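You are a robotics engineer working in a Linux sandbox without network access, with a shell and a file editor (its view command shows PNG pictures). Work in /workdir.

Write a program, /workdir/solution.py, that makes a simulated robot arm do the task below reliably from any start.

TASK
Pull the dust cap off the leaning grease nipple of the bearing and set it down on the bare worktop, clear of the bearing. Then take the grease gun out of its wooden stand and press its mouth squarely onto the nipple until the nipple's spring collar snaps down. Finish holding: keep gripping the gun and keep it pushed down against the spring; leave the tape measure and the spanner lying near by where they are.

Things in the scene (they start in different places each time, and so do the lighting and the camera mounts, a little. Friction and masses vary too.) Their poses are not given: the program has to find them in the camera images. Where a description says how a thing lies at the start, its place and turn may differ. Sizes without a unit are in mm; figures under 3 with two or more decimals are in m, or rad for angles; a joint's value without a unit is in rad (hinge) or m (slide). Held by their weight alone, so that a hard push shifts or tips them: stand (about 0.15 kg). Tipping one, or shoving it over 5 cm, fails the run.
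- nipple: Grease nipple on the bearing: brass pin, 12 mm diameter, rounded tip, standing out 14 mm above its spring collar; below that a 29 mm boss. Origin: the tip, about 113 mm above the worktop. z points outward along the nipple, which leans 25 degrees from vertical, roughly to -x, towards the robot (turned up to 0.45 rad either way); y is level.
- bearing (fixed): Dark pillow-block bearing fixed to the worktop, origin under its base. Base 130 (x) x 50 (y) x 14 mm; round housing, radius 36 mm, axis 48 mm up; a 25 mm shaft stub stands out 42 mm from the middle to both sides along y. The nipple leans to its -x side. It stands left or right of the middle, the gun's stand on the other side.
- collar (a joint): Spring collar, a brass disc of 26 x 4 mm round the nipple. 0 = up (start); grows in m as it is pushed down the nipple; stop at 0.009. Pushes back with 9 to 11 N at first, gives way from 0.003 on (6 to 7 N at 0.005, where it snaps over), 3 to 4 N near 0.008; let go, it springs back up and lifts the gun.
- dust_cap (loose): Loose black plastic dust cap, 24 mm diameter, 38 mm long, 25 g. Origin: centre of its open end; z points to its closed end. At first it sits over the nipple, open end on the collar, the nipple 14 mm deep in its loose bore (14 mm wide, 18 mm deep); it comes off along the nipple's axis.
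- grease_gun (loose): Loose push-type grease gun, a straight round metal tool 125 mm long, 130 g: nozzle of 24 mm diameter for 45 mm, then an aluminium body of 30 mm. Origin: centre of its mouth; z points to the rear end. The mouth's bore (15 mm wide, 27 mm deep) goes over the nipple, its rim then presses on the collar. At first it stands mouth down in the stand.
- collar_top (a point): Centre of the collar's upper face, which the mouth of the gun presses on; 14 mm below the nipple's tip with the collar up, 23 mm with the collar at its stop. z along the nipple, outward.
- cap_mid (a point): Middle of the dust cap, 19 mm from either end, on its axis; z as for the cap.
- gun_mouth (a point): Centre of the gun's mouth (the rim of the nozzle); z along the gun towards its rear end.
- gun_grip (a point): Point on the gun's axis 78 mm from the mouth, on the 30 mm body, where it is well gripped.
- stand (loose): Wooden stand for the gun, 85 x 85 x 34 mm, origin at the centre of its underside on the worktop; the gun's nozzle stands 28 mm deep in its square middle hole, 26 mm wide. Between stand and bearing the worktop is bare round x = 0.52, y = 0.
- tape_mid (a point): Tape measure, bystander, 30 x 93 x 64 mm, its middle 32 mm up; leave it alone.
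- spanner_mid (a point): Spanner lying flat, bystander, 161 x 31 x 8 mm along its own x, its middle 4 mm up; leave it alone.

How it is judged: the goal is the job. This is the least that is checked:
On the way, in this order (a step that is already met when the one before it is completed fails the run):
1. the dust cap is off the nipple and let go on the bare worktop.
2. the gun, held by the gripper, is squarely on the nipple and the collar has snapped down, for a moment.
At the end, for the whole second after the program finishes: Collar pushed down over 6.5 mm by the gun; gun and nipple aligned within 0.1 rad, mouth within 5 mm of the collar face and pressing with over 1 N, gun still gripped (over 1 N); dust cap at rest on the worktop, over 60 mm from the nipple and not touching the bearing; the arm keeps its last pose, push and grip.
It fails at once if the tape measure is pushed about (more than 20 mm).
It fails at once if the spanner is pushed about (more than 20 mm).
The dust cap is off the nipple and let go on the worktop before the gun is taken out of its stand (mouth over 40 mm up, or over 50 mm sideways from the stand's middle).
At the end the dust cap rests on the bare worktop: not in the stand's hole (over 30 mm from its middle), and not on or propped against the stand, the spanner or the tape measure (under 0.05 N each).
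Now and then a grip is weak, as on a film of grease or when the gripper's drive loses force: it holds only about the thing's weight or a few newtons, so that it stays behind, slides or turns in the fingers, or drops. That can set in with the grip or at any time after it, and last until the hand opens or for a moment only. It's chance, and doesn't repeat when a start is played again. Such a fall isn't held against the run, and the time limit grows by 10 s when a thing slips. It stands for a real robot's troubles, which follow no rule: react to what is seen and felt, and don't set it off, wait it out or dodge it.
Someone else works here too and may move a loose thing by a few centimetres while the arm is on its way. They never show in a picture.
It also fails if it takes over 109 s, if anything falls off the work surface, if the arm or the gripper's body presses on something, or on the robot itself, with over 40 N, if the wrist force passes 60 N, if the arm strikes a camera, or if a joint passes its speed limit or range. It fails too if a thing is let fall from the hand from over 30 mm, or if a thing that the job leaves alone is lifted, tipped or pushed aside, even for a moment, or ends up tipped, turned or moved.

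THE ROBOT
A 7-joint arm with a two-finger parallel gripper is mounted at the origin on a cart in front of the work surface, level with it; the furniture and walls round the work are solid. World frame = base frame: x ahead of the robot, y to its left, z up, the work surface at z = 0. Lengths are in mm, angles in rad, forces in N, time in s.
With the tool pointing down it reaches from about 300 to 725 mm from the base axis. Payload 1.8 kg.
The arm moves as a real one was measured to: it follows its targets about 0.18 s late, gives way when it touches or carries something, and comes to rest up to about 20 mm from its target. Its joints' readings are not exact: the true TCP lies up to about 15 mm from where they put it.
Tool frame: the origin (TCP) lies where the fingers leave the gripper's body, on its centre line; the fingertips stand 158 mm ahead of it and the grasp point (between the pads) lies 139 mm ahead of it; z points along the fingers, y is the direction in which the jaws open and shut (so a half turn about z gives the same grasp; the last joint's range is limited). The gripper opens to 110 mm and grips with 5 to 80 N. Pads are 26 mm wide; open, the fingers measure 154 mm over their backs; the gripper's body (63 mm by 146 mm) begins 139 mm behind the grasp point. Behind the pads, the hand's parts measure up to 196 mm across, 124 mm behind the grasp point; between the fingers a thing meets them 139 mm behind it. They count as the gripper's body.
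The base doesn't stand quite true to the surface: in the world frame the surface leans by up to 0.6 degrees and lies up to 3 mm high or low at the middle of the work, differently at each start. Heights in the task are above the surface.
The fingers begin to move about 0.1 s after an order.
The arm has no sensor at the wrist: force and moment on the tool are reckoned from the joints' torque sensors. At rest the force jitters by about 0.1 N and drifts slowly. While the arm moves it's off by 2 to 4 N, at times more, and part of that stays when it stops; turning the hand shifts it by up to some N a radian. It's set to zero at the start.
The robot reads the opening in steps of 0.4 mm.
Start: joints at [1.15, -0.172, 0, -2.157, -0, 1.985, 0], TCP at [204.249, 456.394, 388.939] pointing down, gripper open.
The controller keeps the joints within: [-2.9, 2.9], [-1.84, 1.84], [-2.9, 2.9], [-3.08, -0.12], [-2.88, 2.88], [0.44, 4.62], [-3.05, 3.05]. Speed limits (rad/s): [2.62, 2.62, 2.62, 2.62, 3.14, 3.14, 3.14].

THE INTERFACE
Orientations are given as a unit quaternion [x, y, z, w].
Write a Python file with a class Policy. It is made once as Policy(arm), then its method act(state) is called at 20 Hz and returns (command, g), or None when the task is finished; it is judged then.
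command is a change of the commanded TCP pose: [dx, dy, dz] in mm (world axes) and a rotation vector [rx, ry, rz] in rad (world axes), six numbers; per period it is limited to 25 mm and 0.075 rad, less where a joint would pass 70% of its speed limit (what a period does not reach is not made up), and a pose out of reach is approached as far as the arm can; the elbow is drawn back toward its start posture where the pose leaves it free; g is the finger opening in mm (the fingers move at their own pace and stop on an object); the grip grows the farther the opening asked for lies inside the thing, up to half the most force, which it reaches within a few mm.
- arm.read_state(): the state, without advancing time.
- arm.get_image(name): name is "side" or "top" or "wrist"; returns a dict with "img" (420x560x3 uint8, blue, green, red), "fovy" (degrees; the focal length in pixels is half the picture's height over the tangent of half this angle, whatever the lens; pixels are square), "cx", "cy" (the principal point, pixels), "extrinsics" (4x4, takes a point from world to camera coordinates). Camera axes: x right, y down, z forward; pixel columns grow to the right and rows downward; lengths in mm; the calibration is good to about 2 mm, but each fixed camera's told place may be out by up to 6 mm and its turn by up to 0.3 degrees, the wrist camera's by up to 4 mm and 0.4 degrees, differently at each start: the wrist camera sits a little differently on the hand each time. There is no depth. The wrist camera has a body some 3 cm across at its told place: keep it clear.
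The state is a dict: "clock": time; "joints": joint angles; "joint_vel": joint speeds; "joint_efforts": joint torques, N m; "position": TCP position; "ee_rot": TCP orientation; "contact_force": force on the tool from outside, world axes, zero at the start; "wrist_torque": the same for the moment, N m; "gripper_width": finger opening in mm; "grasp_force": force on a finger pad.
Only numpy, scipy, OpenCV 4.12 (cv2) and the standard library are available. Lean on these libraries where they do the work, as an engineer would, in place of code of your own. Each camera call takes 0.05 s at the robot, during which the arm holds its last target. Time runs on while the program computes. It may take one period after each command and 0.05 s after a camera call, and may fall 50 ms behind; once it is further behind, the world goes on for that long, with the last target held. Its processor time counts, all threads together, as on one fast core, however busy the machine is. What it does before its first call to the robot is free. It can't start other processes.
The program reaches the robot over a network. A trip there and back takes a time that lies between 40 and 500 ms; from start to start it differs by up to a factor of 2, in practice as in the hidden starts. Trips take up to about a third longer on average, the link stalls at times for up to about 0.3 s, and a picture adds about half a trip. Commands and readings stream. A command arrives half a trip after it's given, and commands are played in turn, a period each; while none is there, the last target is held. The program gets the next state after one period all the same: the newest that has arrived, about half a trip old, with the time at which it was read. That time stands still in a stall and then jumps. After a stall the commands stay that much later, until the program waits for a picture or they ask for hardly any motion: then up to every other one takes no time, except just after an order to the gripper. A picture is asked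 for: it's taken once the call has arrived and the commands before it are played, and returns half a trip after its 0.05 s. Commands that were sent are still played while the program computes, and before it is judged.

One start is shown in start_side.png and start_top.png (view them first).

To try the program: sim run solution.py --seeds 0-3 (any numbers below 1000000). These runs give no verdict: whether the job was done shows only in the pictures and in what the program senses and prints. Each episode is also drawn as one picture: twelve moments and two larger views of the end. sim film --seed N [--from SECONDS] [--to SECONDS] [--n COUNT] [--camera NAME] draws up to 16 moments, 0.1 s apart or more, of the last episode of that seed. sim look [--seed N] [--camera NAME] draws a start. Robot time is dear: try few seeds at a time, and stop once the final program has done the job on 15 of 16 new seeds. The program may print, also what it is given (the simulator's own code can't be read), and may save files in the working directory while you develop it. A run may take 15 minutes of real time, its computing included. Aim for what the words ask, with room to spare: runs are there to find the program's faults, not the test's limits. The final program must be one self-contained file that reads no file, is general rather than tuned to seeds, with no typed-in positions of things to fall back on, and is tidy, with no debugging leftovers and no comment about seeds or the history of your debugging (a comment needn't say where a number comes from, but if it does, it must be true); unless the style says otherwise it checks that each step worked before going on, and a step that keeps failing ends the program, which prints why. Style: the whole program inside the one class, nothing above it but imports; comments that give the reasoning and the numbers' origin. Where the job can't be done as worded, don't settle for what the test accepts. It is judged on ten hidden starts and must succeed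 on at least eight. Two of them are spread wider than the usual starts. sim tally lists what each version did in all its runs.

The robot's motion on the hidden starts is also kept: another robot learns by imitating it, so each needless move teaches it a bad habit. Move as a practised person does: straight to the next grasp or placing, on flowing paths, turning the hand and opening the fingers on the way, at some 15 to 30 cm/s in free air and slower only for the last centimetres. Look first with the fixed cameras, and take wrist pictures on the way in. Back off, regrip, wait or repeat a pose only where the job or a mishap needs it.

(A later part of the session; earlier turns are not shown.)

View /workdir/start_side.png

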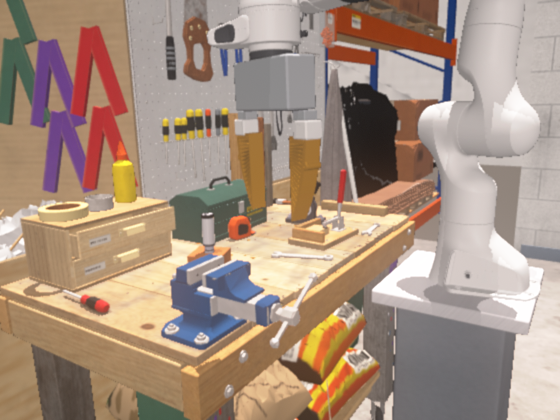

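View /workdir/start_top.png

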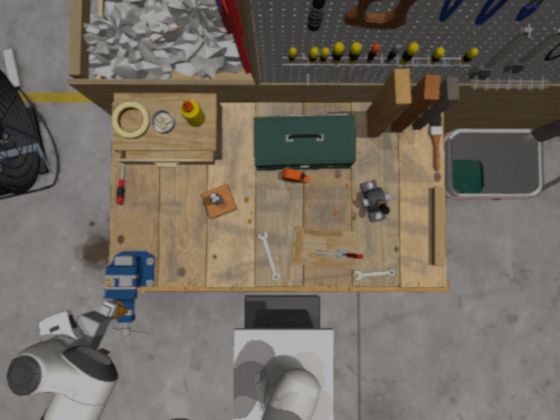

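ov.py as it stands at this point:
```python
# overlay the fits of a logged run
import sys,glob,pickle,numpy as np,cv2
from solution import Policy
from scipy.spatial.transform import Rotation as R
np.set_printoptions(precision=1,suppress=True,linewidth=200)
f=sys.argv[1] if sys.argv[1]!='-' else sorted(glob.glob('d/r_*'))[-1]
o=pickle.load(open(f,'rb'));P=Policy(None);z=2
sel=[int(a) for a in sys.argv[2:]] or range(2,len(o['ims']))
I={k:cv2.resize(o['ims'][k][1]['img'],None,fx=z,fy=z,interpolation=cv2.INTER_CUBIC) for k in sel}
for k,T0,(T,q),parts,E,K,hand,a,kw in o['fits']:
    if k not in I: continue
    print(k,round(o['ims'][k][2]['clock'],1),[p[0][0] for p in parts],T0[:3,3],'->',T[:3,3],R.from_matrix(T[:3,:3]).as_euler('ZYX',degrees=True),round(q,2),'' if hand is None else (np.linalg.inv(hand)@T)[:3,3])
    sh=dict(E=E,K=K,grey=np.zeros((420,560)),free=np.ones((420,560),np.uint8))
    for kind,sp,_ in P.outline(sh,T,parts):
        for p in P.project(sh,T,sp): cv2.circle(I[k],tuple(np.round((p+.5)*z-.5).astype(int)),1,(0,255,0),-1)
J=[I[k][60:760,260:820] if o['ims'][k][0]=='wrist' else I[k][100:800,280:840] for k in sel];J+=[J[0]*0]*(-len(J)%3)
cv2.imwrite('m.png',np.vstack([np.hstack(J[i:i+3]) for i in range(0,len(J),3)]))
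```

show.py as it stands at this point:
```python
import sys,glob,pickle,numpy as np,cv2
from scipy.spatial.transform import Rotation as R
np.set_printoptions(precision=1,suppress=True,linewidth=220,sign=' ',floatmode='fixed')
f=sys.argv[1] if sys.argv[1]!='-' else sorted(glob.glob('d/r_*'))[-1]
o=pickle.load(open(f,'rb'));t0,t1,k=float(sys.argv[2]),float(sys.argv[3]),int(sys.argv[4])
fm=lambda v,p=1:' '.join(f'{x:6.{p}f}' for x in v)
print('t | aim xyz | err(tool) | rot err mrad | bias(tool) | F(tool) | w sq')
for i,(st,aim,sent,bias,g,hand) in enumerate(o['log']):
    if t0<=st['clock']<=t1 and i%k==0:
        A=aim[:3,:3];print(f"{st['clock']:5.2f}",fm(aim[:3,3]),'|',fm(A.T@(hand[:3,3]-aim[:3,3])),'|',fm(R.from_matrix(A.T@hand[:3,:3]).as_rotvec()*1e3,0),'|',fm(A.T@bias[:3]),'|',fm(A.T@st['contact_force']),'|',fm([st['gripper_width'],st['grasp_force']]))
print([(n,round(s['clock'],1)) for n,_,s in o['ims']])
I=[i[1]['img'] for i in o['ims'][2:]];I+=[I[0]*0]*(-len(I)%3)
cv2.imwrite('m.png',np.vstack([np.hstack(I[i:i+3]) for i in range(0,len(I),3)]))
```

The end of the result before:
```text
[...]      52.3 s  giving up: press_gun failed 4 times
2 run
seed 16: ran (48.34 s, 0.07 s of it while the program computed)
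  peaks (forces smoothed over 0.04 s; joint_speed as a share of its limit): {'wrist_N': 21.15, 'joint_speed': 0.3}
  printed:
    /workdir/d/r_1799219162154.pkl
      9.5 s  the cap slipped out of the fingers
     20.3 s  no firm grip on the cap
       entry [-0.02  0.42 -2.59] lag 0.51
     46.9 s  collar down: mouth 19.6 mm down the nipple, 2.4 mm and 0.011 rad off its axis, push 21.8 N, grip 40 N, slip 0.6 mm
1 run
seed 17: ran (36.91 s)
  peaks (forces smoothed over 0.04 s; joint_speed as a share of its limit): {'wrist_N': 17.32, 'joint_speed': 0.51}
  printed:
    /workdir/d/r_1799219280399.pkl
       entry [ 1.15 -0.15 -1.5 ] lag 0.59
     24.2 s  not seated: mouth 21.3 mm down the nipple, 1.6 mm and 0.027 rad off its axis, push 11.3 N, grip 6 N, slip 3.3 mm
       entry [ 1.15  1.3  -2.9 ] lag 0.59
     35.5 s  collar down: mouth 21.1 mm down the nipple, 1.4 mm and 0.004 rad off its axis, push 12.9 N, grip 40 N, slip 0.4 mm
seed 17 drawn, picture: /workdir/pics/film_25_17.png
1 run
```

```bash
cd /workdir; python3 ov.py d/r_1799219024742.pkl; python3 show.py d/r_1799219024742.pkl 22 38 8; cp m.png m1.png; python3 ov.py d/r_1799219025596.pkl;python3 show.py d/r_1799219025596.pkl 32 46 8;cp m.png m2.png; python3 ov.py d/r_1799219162154.pkl; python3 show.py d/r_1799219162154.pkl 16 21 5; cp m.png m3.png; for i in 1 2 3; do python3 -c "
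import cv2;im=cv2.imread('m$i.png');cv2.imwrite('m$i.png',cv2.resize(im[420:],None,fx=.75,fy=.75))"; done
```

View /workdir/m1.png

View /workdir/m2.png

View /workdir/m3.png

```text
2 4.9 ['g', 'g', 'g', 'y', 'd'] [ 496.4 -307.8  111.9] -> [ 494.8 -310.2  113.2] [ 18.4 -25.5  -0.9] 0.93 [-3.8 23.7 93.3]
3 12.8 ['o', 'g', 'g', 'd'] [547.7 225.2  84. ] -> [549.  224.5  86.9] [11.8 -1.  -0.9] 1.0 [14.3 14.2 96.2]
4 14.4 ['o', 'g', 'g', 'd'] [547.7 226.2  86.9] -> [547.3 226.   86.3] [12.  -1.1 -0.9] 0.96 [-3.6 -0.5  3.5]
6 20.6 ['o', 'g', 'g', 'd'] [543.1 237.   84. ] -> [542.8 238.4  84. ] [13.3  0.   0. ] 0.78 
7 22.6 ['g', 'g', 'd'] [ 385.7 -304.8   15.2] -> [ 386.  -306.5   15.9] [-152.2   89.2 -177.8] 0.45 [ 66.2  -4.4 167.8]
7 22.6 ['g', 'g', 'd'] [ 359.4 -320.8   15.2] -> [ 359.3 -320.9   23.8] [-150.3   86.3    0.3] 0.93 [ 53.6  23.4 160.4]
9 30.8 ['g', 'g', 'd'] [ 448.2 -327.3  215.3] -> [ 447.2 -328.9  216.8] [ 19.1 -22.8  -2.1] 0.36 [-10.    1.2   4.9]
9 30.8 ['g', 'g', 'd'] [ 443.7 -328.2  245. ] -> [ 445.5 -328.3  239. ] [18.8 -6.2 -1.4] 0.37 [-16.4   0.5 -16.5]
9 30.8 ['g', 'g', 'd'] [ 439.3 -329.7  243.9] -> [ 438.7 -330.5  242.9] [ 18.9 -14.2  -1.3] 0.45 [-24.3   0.5 -18.6]
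9 30.8 ['g', 'g', 'd'] [ 446.5 -327.8  221. ] -> [ 448.6 -328.7  219.5] [ 19.1 -21.1  -2.1] 0.37 [-9.2  1.5  1.9]
10 36.0 ['g', 'g', 'd'] [ 567.7 -136.3   78.2] -> [ 566.1 -137.9   77.9] [0.1 0.1 0. ] 0.07 [ 29.6   5.8 -24. ]
11 38.3 ['g', 'g', 'd'] [ 523.3 -111.4   78.2] -> [ 520.1 -111.4   75.4] [11.7  0.1 -0. ] 0.21 [  0.1 -15.8 104.2]
12 41.2 ['o', 'g', 'g', 'd'] [543.1 237.   84. ] -> [542.8 238.5  84. ] [13.2  0.   0. ] 0.78 
13 43.9 ['g', 'g', 'd'] [ 524.6 -114.6   15.2] -> [ 523.5 -114.3   20.4] [144.5  89.2  -0.3] 0.93 [ 64.7   4.2 162.2]
13 43.9 ['g', 'g', 'd'] [ 550.5 -132.9   15.2] -> [ 549.  -130.7   14.7] [146.3  89.6 177.9] 0.45 [ 93.1  15.3 167.2]
15 53.1 ['g', 'g', 'd'] [ 453.6 -304.8  194.8] -> [ 451.6 -306.1  195.1] [ 15.3 -24.1  -2.9] 0.27 [-11.    0.8   7.2]
15 53.1 ['g', 'g', 'd'] [ 447.5 -305.2  224.2] -> [ 449.1 -304.8  223.4] [14.6 -6.1 -2.5] 0.5 [-19.9  -0.  -19.8]
15 53.1 ['g', 'g', 'd'] [ 452.1 -304.   224.8] -> [ 451.9 -304.7  221.2] [14.5 -2.9 -2.3] 0.42 [-16.7   0.4 -18.3]
15 53.1 ['g', 'g', 'd'] [ 449.9 -305.1  212.5] -> [ 453.6 -305.5  204.3] [ 14.8 -10.5  -2.7] 0.37 [-11.2   1.   -2.2]
16 57.8 ['g', 'g', 'd'] [ 561.3 -135.2   78.2] -> [ 560.6 -132.3   77.6] [ 0.5 -0.1  0.1] 0.18 [ 23.8   0.4 -23.2]
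17 60.1 ['g', 'g', 'd'] [ 525.8 -135.    78.2] -> [ 524.3 -134.4   78. ] [-11.6   0.    0.3] 0.19 [  7.1   9.  102.4]
t | aim xyz | err(tool) | rot err mrad | bias(tool) | F(tool) | w sq
22.11  343.4 -269.6  180.2 |  -17.6   46.3  -28.7 |     -7    -18    -21 |   -2.5    2.0   -7.1 |   -2.0   -0.9    0.6 |   90.0    0.0
23.04  340.3 -278.2  175.9 |   -7.2   -5.1   -7.1 |    -59    -98    120 |    3.4   -2.3   -4.6 |   -2.1   -0.6   -0.2 |   89.6    0.2
23.43  333.3 -297.7  166.1 |   11.7  -23.7   -4.5 |   -145   -210    355 |    3.2   -2.8   -3.4 |   -1.3   -2.1    1.0 |   55.9    0.0
23.84  326.3 -317.3  156.3 |   11.7  -17.0    0.8 |   -142   -220    370 |    4.1   -3.6   -3.8 |   -0.5   -1.9   -0.4 |   55.9    0.0
24.25  319.2 -336.8  146.4 |   16.7  -19.8    0.6 |   -147   -201    353 |    6.5   -2.7   -2.4 |   -0.7   -1.9    2.4 |   55.9    0.0
24.63  316.2 -345.3  108.3 |   38.8  -22.9  -21.0 |    -99    -90    195 |    7.1   -0.4   -1.6 |   -0.4   -0.9    2.0 |   55.9    0.0
25.04  316.2 -345.3   82.3 |   32.4   -6.7  -28.0 |    -35      2     18 |    6.5    1.9   -1.9 |    0.5   -1.0    0.3 |   55.9    0.0
25.82  339.7 -332.0   55.3 |   -3.8   -3.1  -34.4 |     -2    -28     16 |   10.2    6.5   -6.7 |   -2.1   -2.7    1.7 |   55.9    0.0
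26.27  358.7 -321.3   33.5 |   11.8    0.5  -44.2 |     -2     28     -2 |    7.3    6.2   -5.8 |    1.3   -1.7    1.2 |   55.9    0.0
26.67  359.3 -320.9   32.8 |    6.9   -5.7   -2.2 |     19     20     -1 |    4.5    7.5   -5.9 |    1.5   -0.6    2.3 |   55.9    0.0
27.05  359.3 -320.9   32.8 |    2.7   -1.8   -1.0 |      9     18      3 |    3.5    9.3   -6.2 |   -0.9   -1.1    0.6 |   55.9    0.0
27.46  359.3 -320.9   32.8 |    1.5    1.6    0.3 |     -0     16      4 |    3.5    9.3   -6.2 |    2.5   -0.2    1.7 |   28.0   15.4
27.86  359.3 -320.9   54.2 |  -12.8    3.1   16.1 |     -5     21      5 |    3.5    9.3   -6.2 |    0.7   -1.7    0.6 |   26.8   38.8
28.23  359.3 -320.9  134.0 |  -68.3    3.5   71.1 |     -3     21     -4 |    3.5    9.3   -6.2 |   -0.3   -1.3    2.1 |   26.8   38.7
28.66  369.4 -321.5  197.6 |  -70.7   10.9   74.5 |     -3    128    -41 |    2.9    9.2   -6.5 |   -0.8    0.1    3.5 |   26.8   38.7
28.83  396.6 -323.2  220.0 |  -56.2    1.0   67.8 |     11    481   -105 |    1.2    9.3   -7.0 |    0.1   -0.0    2.4 |   26.8   38.7
29.47  424.1 -324.8  241.9 |  -43.4  -13.9   43.7 |     41    578   -118 |   -0.7    9.4   -6.9 |   -1.8   -1.2    1.5 |   26.8   38.7
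29.87  448.7 -323.3  236.4 |  -36.1  -10.3   18.7 |      2    435    -86 |   -1.7    9.5   -6.5 |    0.2   -0.1    2.4 |   26.8   38.7
30.27  454.9 -321.6  223.4 |    2.7    4.3    7.3 |     -2     24     -9 |   -3.8    6.1  -12.3 |   -0.3   -1.8    2.5 |   26.8   38.7
31.38  478.7 -284.8  230.3 |  -25.1   35.6   19.8 |    -32     67    -60 |   -4.0    6.0  -12.2 |    0.9   -1.0    0.6 |   26.8   38.7
31.78  510.1 -182.2  210.1 |  -60.4  118.3   -0.1 |    -88    148   -171 |   -4.5    5.8  -12.2 |   -0.2   -0.2    2.1 |   26.8   38.7
32.17  530.2 -125.3  159.6 |  -54.5   86.4  -43.4 |    -84    106   -121 |   -4.8    5.8  -12.1 |   -2.0    1.4    1.4 |   26.8   38.8
32.58  530.2 -125.1   88.3 |  -54.1   20.4  -91.0 |    -38     34    -21 |   -4.8    5.8  -12.1 |   -1.0   -2.6    0.9 |   26.8   38.8
32.99  530.2 -125.1   49.2 |  -34.6    7.6  -69.0 |    -22     -6     -1 |   -4.8    5.8  -12.1 |    1.7   -1.1    1.0 |   26.8   38.8
33.38  530.2 -125.1   40.5 |  -20.2   10.5  -36.6 |    -22    -14      4 |   -4.8    5.8  -12.1 |   -5.2   -0.8   -9.3 |   26.8   39.5
33.77  530.2 -125.1   40.5 |  -20.3    9.9  -36.1 |    -28    -17      9 |   -4.8    5.8  -12.1 |   -9.3   -0.7  -16.3 |   26.8   39.5
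34.17  530.2 -125.1   40.5 |  -20.7    9.6  -36.0 |    -29    -19     17 |   -4.8    5.8  -12.1 |   -9.9   -0.3  -16.6 |   26.8   39.5
34.57  530.2 -125.1   40.5 |  -20.8    9.4  -35.9 |    -29    -19     23 |   -4.8    5.8  -12.1 |   -8.8   -0.5  -17.2 |   26.8   39.5
34.96  524.4 -125.3   57.5 |    1.5    8.5  -20.9 |    -42   -223    -29 |    5.2   -0.2   11.3 |   -0.5   -0.7   -1.2 |   43.8    0.0
35.38  517.4 -125.6   77.7 |   27.2    1.0   52.9 |    -33   -377    -87 |   -0.8   -1.4    6.2 |    1.1   -1.1   -3.4 |   96.0    2.4
36.29  517.2 -125.6   91.3 |   -1.9   -0.8   22.6 |     -1     -4      1 |   -2.8   -1.2   -5.5 |   -0.6   -1.8    0.8 |   96.0    0.0
36.66  517.2 -125.6  149.3 |    1.9   -0.7   72.6 |     -1     12      3 |   -2.8   -0.8   -5.6 |   -1.1   -0.9    3.1 |   96.0    0.0
37.10  517.2 -125.6  178.2 |    2.7    0.3   50.0 |     -4     23      4 |   -3.7   -0.9   -5.6 |   -0.0    1.2    1.7 |   96.0    0.0
37.49  517.2 -125.6  187.2 |    1.1    0.9   13.8 |     -6     25      5 |   -4.0   -1.1   -5.6 |    0.2   -0.9    0.2 |   96.0    0.0
37.88  517.2 -125.6  178.3 |   -0.7    0.8   -0.5 |     -4     12      6 |   -3.2   -2.1   -5.7 |   -0.0   -0.4    1.0 |   96.0    0.0
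[('top', 0.3), ('wrist', 0.8), ('wrist', 4.9), ('wrist', 12.8), ('wrist', 14.4), ('top', 14.9), ('top', 20.6), ('wrist', 22.6), ('wrist', 25.5), ('wrist', 30.8), ('wrist', 36.0), ('wrist', 38.3), ('top', 41.2), ('wrist', 43.9), ('wrist', 46.4), ('wrist', 53.1), ('wrist', 57.8), ('wrist', 60.1)]
2 3.9 ['g', 'g', 'g', 'y', 'd'] [511.9 246.3 112.3] -> [511.5 243.7 114.4] [-24.2 -25.8   1.1] 0.87 [17.6 -1.4 94.8]
3 12.5 ['o', 'g', 'g', 'd'] [ 519.6 -378.6   84. ] -> [ 519.1 -379.5   81.8] [-9.5  0.2 -0.6] 1.0 [  5.4  12.1 103. ]
4 14.2 ['o', 'g', 'g', 'd'] [ 519.7 -377.7   81.8] -> [ 520.3 -377.9   82.7] [-9.3  0.1 -0.6] 0.98 [-1.   0.   6.8]
6 21.0 ['o', 'g', 'g', 'd'] [ 523.3 -364.2   84. ] -> [ 525.6 -364.8   84. ] [-12.1  -0.   -0. ] 0.71 
7 22.8 ['g', 'g', 'd'] [371.2 378.1  16.4] -> [369.9 377.4  19.3] [156.6  88.7  -0.8] 0.9 [ 65.4   8.  164.9]
7 22.8 ['g', 'g', 'd'] [399.8 364.4  16.4] -> [397.7 364.6  14.8] [ 154.7   89.8 -179. ] 0.45 [ 76.2  36.8 168.9]
9 34.0 ['g', 'g', 'd'] [ 530.3 -136.    16.4] -> [ 531.3 -134.9   16.9] [ -1.  -89.1  -1. ] 0.92 [ 33.8   7.9 158.4]
9 34.0 ['g', 'g', 'd'] [ 565.  -135.7   16.4] -> [ 562.3 -134.6   14.9] [   1.3  -90.  -179.7] 0.5 [ 64.    1.3 161.1]
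11 43.4 ['g', 'g', 'd'] [485.5 142.1 170.2] -> [485.2 142.2 167.9] [-22.5 -43.2   5.5] 0.85 [-9.3  0.1 11. ]
11 43.4 ['g', 'g', 'g', 'y'] [510.7 237.1 114.4] -> [509.7 237.1 112.2] [-24.4 -25.9   0.9] 0.83 [-15.3 -93.4  73.6]
12 43.9 ['g', 'g', 'd'] [488.  144.4 165.9] -> [487.9 144.5 165.4] [-22.7 -43.1   5.7] 0.85 [-9.5  0.1 11.5]
13 45.8 ['g', 'g', 'd'] [478.1 233.6 196.3] -> [477.8 234.  195.4] [-24.4 -31.5   1.7] 0.8 [-9.7 -0.  12.5]
13 45.8 ['g', 'g', 'g', 'y'] [510.4 235.4 112.2] -> [510.2 235.4 115.2] [-24.5 -26.2   0.6] 0.98 [ 37.7 -12.1  83.8]
14 47.6 ['g', 'g', 'd'] [480.4 159.7 157.5] -> [480.3 159.8 157.3] [-26.4 -30.8   2.7] 0.85 [-9.8 -0.1 12.7]
15 48.9 ['g', 'g', 'd'] [474.5 169.3 186.8] -> [474.3 169.5 186.5] [-26.  -31.9   3.8] 0.85 [-10.   -0.1  13.1]
15 48.9 ['g', 'g', 'g', 'y'] [510.2 235.4 115.2] -> [509.4 236.4 112.2] [-24.5 -26.2   0.5] 0.94 [ 13.  -71.   88.4]
16 51.2 ['g', 'g', 'd'] [482.1 164.8 154.5] -> [482.  164.9 154.4] [-27.4 -30.2   3.6] 0.85 [-10.   -0.1  13.2]
t | aim xyz | err(tool) | rot err mrad | bias(tool) | F(tool) | w sq
32.20  535.1 -132.1   15.6 |    2.0    0.4   -8.6 |      9      7     26 |    3.1   -0.5   -5.6 |   -0.7    2.4  -11.0 |   26.8   40.0
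32.57  533.8 -132.1   69.6 |    1.9   -2.5   48.7 |     13      6     21 |    2.0    0.2   -1.8 |    1.0    1.7   -1.8 |   59.0    0.0
32.99  510.3 -126.4  141.6 |   28.2    1.1  114.6 |      2     23   -114 |    1.4    2.0   -1.9 |    0.6    0.7    0.5 |   90.0    0.0
33.38  481.2 -119.0  181.0 |   56.3    0.4   78.6 |      4     37   -221 |    0.7    1.5   -1.8 |    0.8    2.0   -1.4 |   90.0    0.0
34.26  481.0 -120.3  176.9 |    7.2   -2.7    1.0 |      4    -61      0 |   -7.3    2.9   -5.5 |    0.6    3.1   -3.2 |   90.0    0.0
34.61  481.4 -126.4  157.2 |    8.9   -7.7  -15.9 |    -39   -409     99 |   -3.7    1.9   -8.9 |    0.9    2.6   -2.2 |   57.5    0.0
35.11  481.8 -132.2  134.0 |   28.9   -6.6  -17.2 |    -74   -558    154 |   -1.7    1.0  -11.8 |    2.2    2.3   -0.7 |   55.9    0.0
35.50  481.9 -133.1   83.7 |   48.2    6.4  -45.5 |    -57   -255     65 |   -1.9   -0.9  -13.1 |    3.3    2.1   -3.2 |   55.9    0.0
36.61  483.4 -133.2   73.9 |   -4.1   -4.0  -19.4 |     -5    -56     -2 |    2.9    1.2    2.3 |    2.5    2.6   -4.0 |   55.9    0.0
36.98  517.4 -134.4   39.9 |   -2.0   -0.8  -66.1 |    -12    -45     -0 |    2.7    0.6    3.9 |    0.7    2.4   -3.7 |   55.9    0.1
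37.38  531.3 -134.9   25.9 |    7.3   -0.0  -51.2 |    -23    -28     -7 |    1.6    0.6    3.9 |    1.8    2.4   -1.5 |   55.9    0.0
37.81  531.3 -134.9   25.9 |    5.7   -7.2  -19.2 |     10    -22      1 |   -0.5    2.6    4.1 |    3.9    2.0   -2.7 |   55.9    0.0
38.17  531.3 -134.9   25.9 |    2.2   -9.0  -14.0 |     15    -16      2 |   -0.7    6.4    9.4 |    5.0    2.1   -2.5 |   55.9    0.0
38.60  531.3 -134.9   25.9 |    2.3   -8.2  -11.6 |     10    -10     -2 |   -1.8    8.7   13.6 |    3.8   -1.8   -5.0 |   55.9    0.0
39.01  531.3 -134.9   25.9 |    2.9   -9.3   -5.8 |     16     -2     -1 |   -2.7   12.1   14.5 |    4.0   -2.8   -3.6 |   55.9    0.0
39.40  531.3 -134.9   25.9 |    2.8   -8.9   -4.1 |     13      0     -1 |   -3.4   14.6   16.0 |    4.7   -3.7   -5.1 |   55.9    0.0
39.80  531.3 -134.9   25.9 |    2.6   -8.7   -2.7 |     12      1     -2 |   -3.4   14.6   16.0 |    5.0   -4.8   -4.7 |   38.9    0.0
40.21  531.3 -134.9   47.3 |  -12.3   -8.7   12.8 |     12      2     -1 |   -3.4   14.6   16.0 |    5.2   -4.6   -5.4 |   26.5   40.0
40.55  531.3 -134.9  127.1 |  -67.0   -7.6   67.8 |      8      1     10 |   -3.4   14.6   16.0 |    0.9   -2.3   -1.0 |   26.5   40.0
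41.00  525.9 -104.6  198.6 |  -36.7   38.4   80.3 |     23    132      3 |   -1.7   14.6   16.3 |    0.6    2.5   -0.5 |   26.5   40.0
41.40  508.9    0.4  226.4 |   31.8  136.8   48.6 |     22    387   -113 |    4.5   14.2   16.2 |    0.6    2.9   -2.0 |   26.5   40.0
41.80  494.4  109.6  245.5 |   84.6  207.2   43.7 |     26    605   -202 |   10.6   13.0   14.2 |    0.8    3.0   -1.8 |   26.5   40.0
42.17  471.5  217.8  255.1 |  152.3  221.1   17.3 |     66    703   -238 |   15.6   11.4   10.6 |    1.2    2.8   -1.2 |   26.5   40.0
42.58  470.7  259.4  233.4 |  104.8  163.4  -17.7 |     48    543   -174 |   17.2   10.6    8.6 |   -0.1    1.0   -0.2 |   26.5   40.0
43.92  474.1  258.0  225.8 |   79.5   99.1   23.8 |     41    289    -96 |  -47.1  -71.7  -11.9 |    1.2    2.7   -0.5 |   26.5   40.0
44.33  480.2  252.5  211.8 |   59.3   89.7   11.8 |     38    266    -78 |  -47.3  -71.6  -11.7 |    2.7    7.2    1.2 |   26.5   40.0
44.73  483.3  247.7  204.4 |    3.7    5.8   -3.6 |     28    106    -32 |  -47.6  -71.5  -11.5 |    1.7    0.4   -1.6 |   26.5   40.0
45.12  471.6  252.3  230.3 |   43.0   20.4   33.8 |     16     73      6 |  -47.6  -71.4  -11.5 |    2.7    3.5    0.5 |   26.5   40.0
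[('top', 0.3), ('wrist', 0.7), ('wrist', 3.9), ('wrist', 12.5), ('wrist', 14.2), ('top', 14.7), ('top', 21.0), ('wrist', 22.8), ('wrist', 25.6), ('wrist', 34.0), ('wrist', 36.5), ('wrist', 43.4), ('wrist', 43.9), ('wrist', 45.8), ('wrist', 47.6), ('wrist', 48.9), ('wrist', 51.2)]
2 4.9 ['g', 'g', 'g', 'y', 'd'] [ 547.1 -342.9  113.4] -> [ 546.  -343.   117.5] [ -7.9 -25.4  -1.1] 0.85 [15.4 12.1 96.7]
4 16.5 ['d'] [492.   85.   23.5] -> [493.4  86.4  22.3] [0.1 3.8 1.6] 0.65 [ 28.1 -52.4 168.2]
4 16.5 ['d'] [483.1  84.2  16.5] -> [483.5  82.2  14.8] [23.1 89.8 -0.6] 0.3 [ 18.  -48.7 175.8]
6 26.9 ['d'] [533.7  32.3  23.5] -> [534.1  32.9  23.6] [-0.   0.1 -0.7] 0.51 [ 65.5 -11.5 164.8]
6 26.9 ['d'] [532.5  25.9  16.5] -> [532.6  26.7  16.3] [ -93.1   89.7 -176.9] 0.98 [ 63.9  -5.5 172.2]
7 37.4 ['o', 'g', 'g', 'd'] [581.5 230.1  84. ] -> [582.  230.1  89.6] [19.8 -0.4 -1.1] 1.0 [17.4  7.9 90.5]
8 39.1 ['o', 'g', 'g', 'd'] [580.7 231.8  89.6] -> [580.8 231.9  89.2] [19.9 -0.4 -1.2] 0.97 [-1.8 -1.8  4.4]
10 43.6 ['g', 'g', 'd'] [ 488.5 -327.9  220.5] -> [ 488.1 -327.9  221.7] [ -9.  -25.3  -0.7] 0.85 [-4.5  0.1 -1.9]
10 43.6 ['g', 'g', 'g', 'y'] [ 546.  -343.   117.5] -> [ 545.9 -343.6  118.7] [ -7.9 -25.3  -1.2] 0.99 [  7.1   4.9 116.6]
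11 46.9 ['g', 'g', 'd'] [ 524.5 -340.4  172.6] -> [ 524.  -340.3  172.8] [ -7.9 -24.8  -1. ] 0.75 [-4.9  0.  -2.3]
t | aim xyz | err(tool) | rot err mrad | bias(tool) | F(tool) | w sq
16.62  475.2   28.9  179.5 |   -4.0    0.4   -4.9 |     23    -18    -14 |    1.9    1.6   -7.6 |   -4.2   -2.0    0.4 |   90.0    0.0
16.88  480.8   46.6  149.4 |   -9.1   18.0  -35.3 |     19    -14    -28 |    1.9    2.0   -7.5 |   -4.7    0.0   -0.5 |   85.0    0.0
17.13  486.7   65.2  117.5 |   -9.6   33.1  -63.0 |     -1      7    -29 |    1.0    2.0   -6.9 |   -4.5   -1.3    0.3 |   50.3    0.0
17.38  492.3   83.0   85.5 |  -12.0   34.4  -67.5 |     -5     12    -29 |    1.0    2.5   -6.6 |   -4.8   -1.6   -0.8 |   49.9    0.0
17.63  493.4   86.4   53.8 |   -8.7   20.4  -64.5 |     -4      6    -17 |    1.2    2.7   -6.6 |   -3.9   -1.3    0.2 |   49.9    0.0
17.87  493.4   86.4   35.0 |   -3.9    5.8  -55.1 |     -5      6     -4 |    1.5    2.6   -6.6 |   -3.7   -2.2   -0.5 |   49.9    0.0
18.12  493.4   86.4   31.3 |   -1.9    0.5  -26.1 |     -4      3     -2 |    1.8    2.5   -6.7 |   -4.5   -2.3   -1.3 |   49.9    0.0
18.37  493.4   86.4   31.3 |   -1.9    2.4   -5.5 |     -2     -3     -0 |    2.0    2.4   -6.7 |   -4.3   -1.6    0.8 |   49.9    0.0
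18.59  493.4   86.4   31.3 |   -2.3    2.3   -0.9 |     -2     -5     -1 |    2.0    2.4   -6.7 |   -4.5   -1.8   -1.2 |   49.9    0.0
18.87  493.4   86.4   31.3 |   -2.0    2.3   -0.8 |     -5     -4     -2 |    2.0    2.4   -6.7 |   -4.7   -1.7   -0.6 |   14.7    0.0
19.13  493.4   86.4   31.3 |   -1.9    3.0   -0.6 |     -7     -3     -3 |    2.0    2.4   -6.7 |   -5.3   -2.3   -0.9 |   14.0    0.0
19.38  493.4   86.4   31.3 |   -1.8    3.3   -0.4 |     -9     -3     -3 |    2.0    2.4   -6.7 |   -5.4   -2.8   -0.8 |   14.0    0.1
19.63  493.4   86.4   31.3 |   -1.7    3.4   -0.3 |    -11     -2     -4 |    2.0    2.4   -6.7 |   -5.0   -3.1   -1.4 |   14.0    0.3
19.88  493.4   86.4   31.3 |   -1.6    3.6   -0.3 |    -13     -2     -4 |    2.0    2.4   -6.7 |   -4.7   -3.1   -2.0 |   14.0    0.4
20.11  493.4   86.4   31.3 |   -1.4    4.7   -0.2 |    -14     -1     -3 |    2.0    2.4   -6.7 |   -3.6   -2.4   -2.2 |   47.6    0.7
20.38  493.4   86.4   33.9 |   -1.3    5.3    2.4 |    -16     -1     -3 |    2.4    0.7   -6.6 |   -4.1   -2.4   -3.2 |   49.9    0.9
20.62  493.4   86.4   66.4 |   -1.3    5.3   35.1 |    -17     -1     -4 |    2.8   -1.0   -6.6 |   -3.8   -2.3   -3.4 |   49.9    1.2
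20.86  493.4   86.4  116.3 |   -0.6    5.0   84.1 |    -16      1     -1 |    2.9   -1.9   -6.4 |   -4.5   -0.8   -1.0 |   59.7    0.0
[('top', 0.3), ('wrist', 0.8), ('wrist', 4.9), ('top', 13.5), ('wrist', 16.5), ('top', 24.0), ('wrist', 26.9), ('wrist', 37.4), ('wrist', 39.1), ('top', 39.5), ('wrist', 43.6), ('wrist', 46.9)]
```

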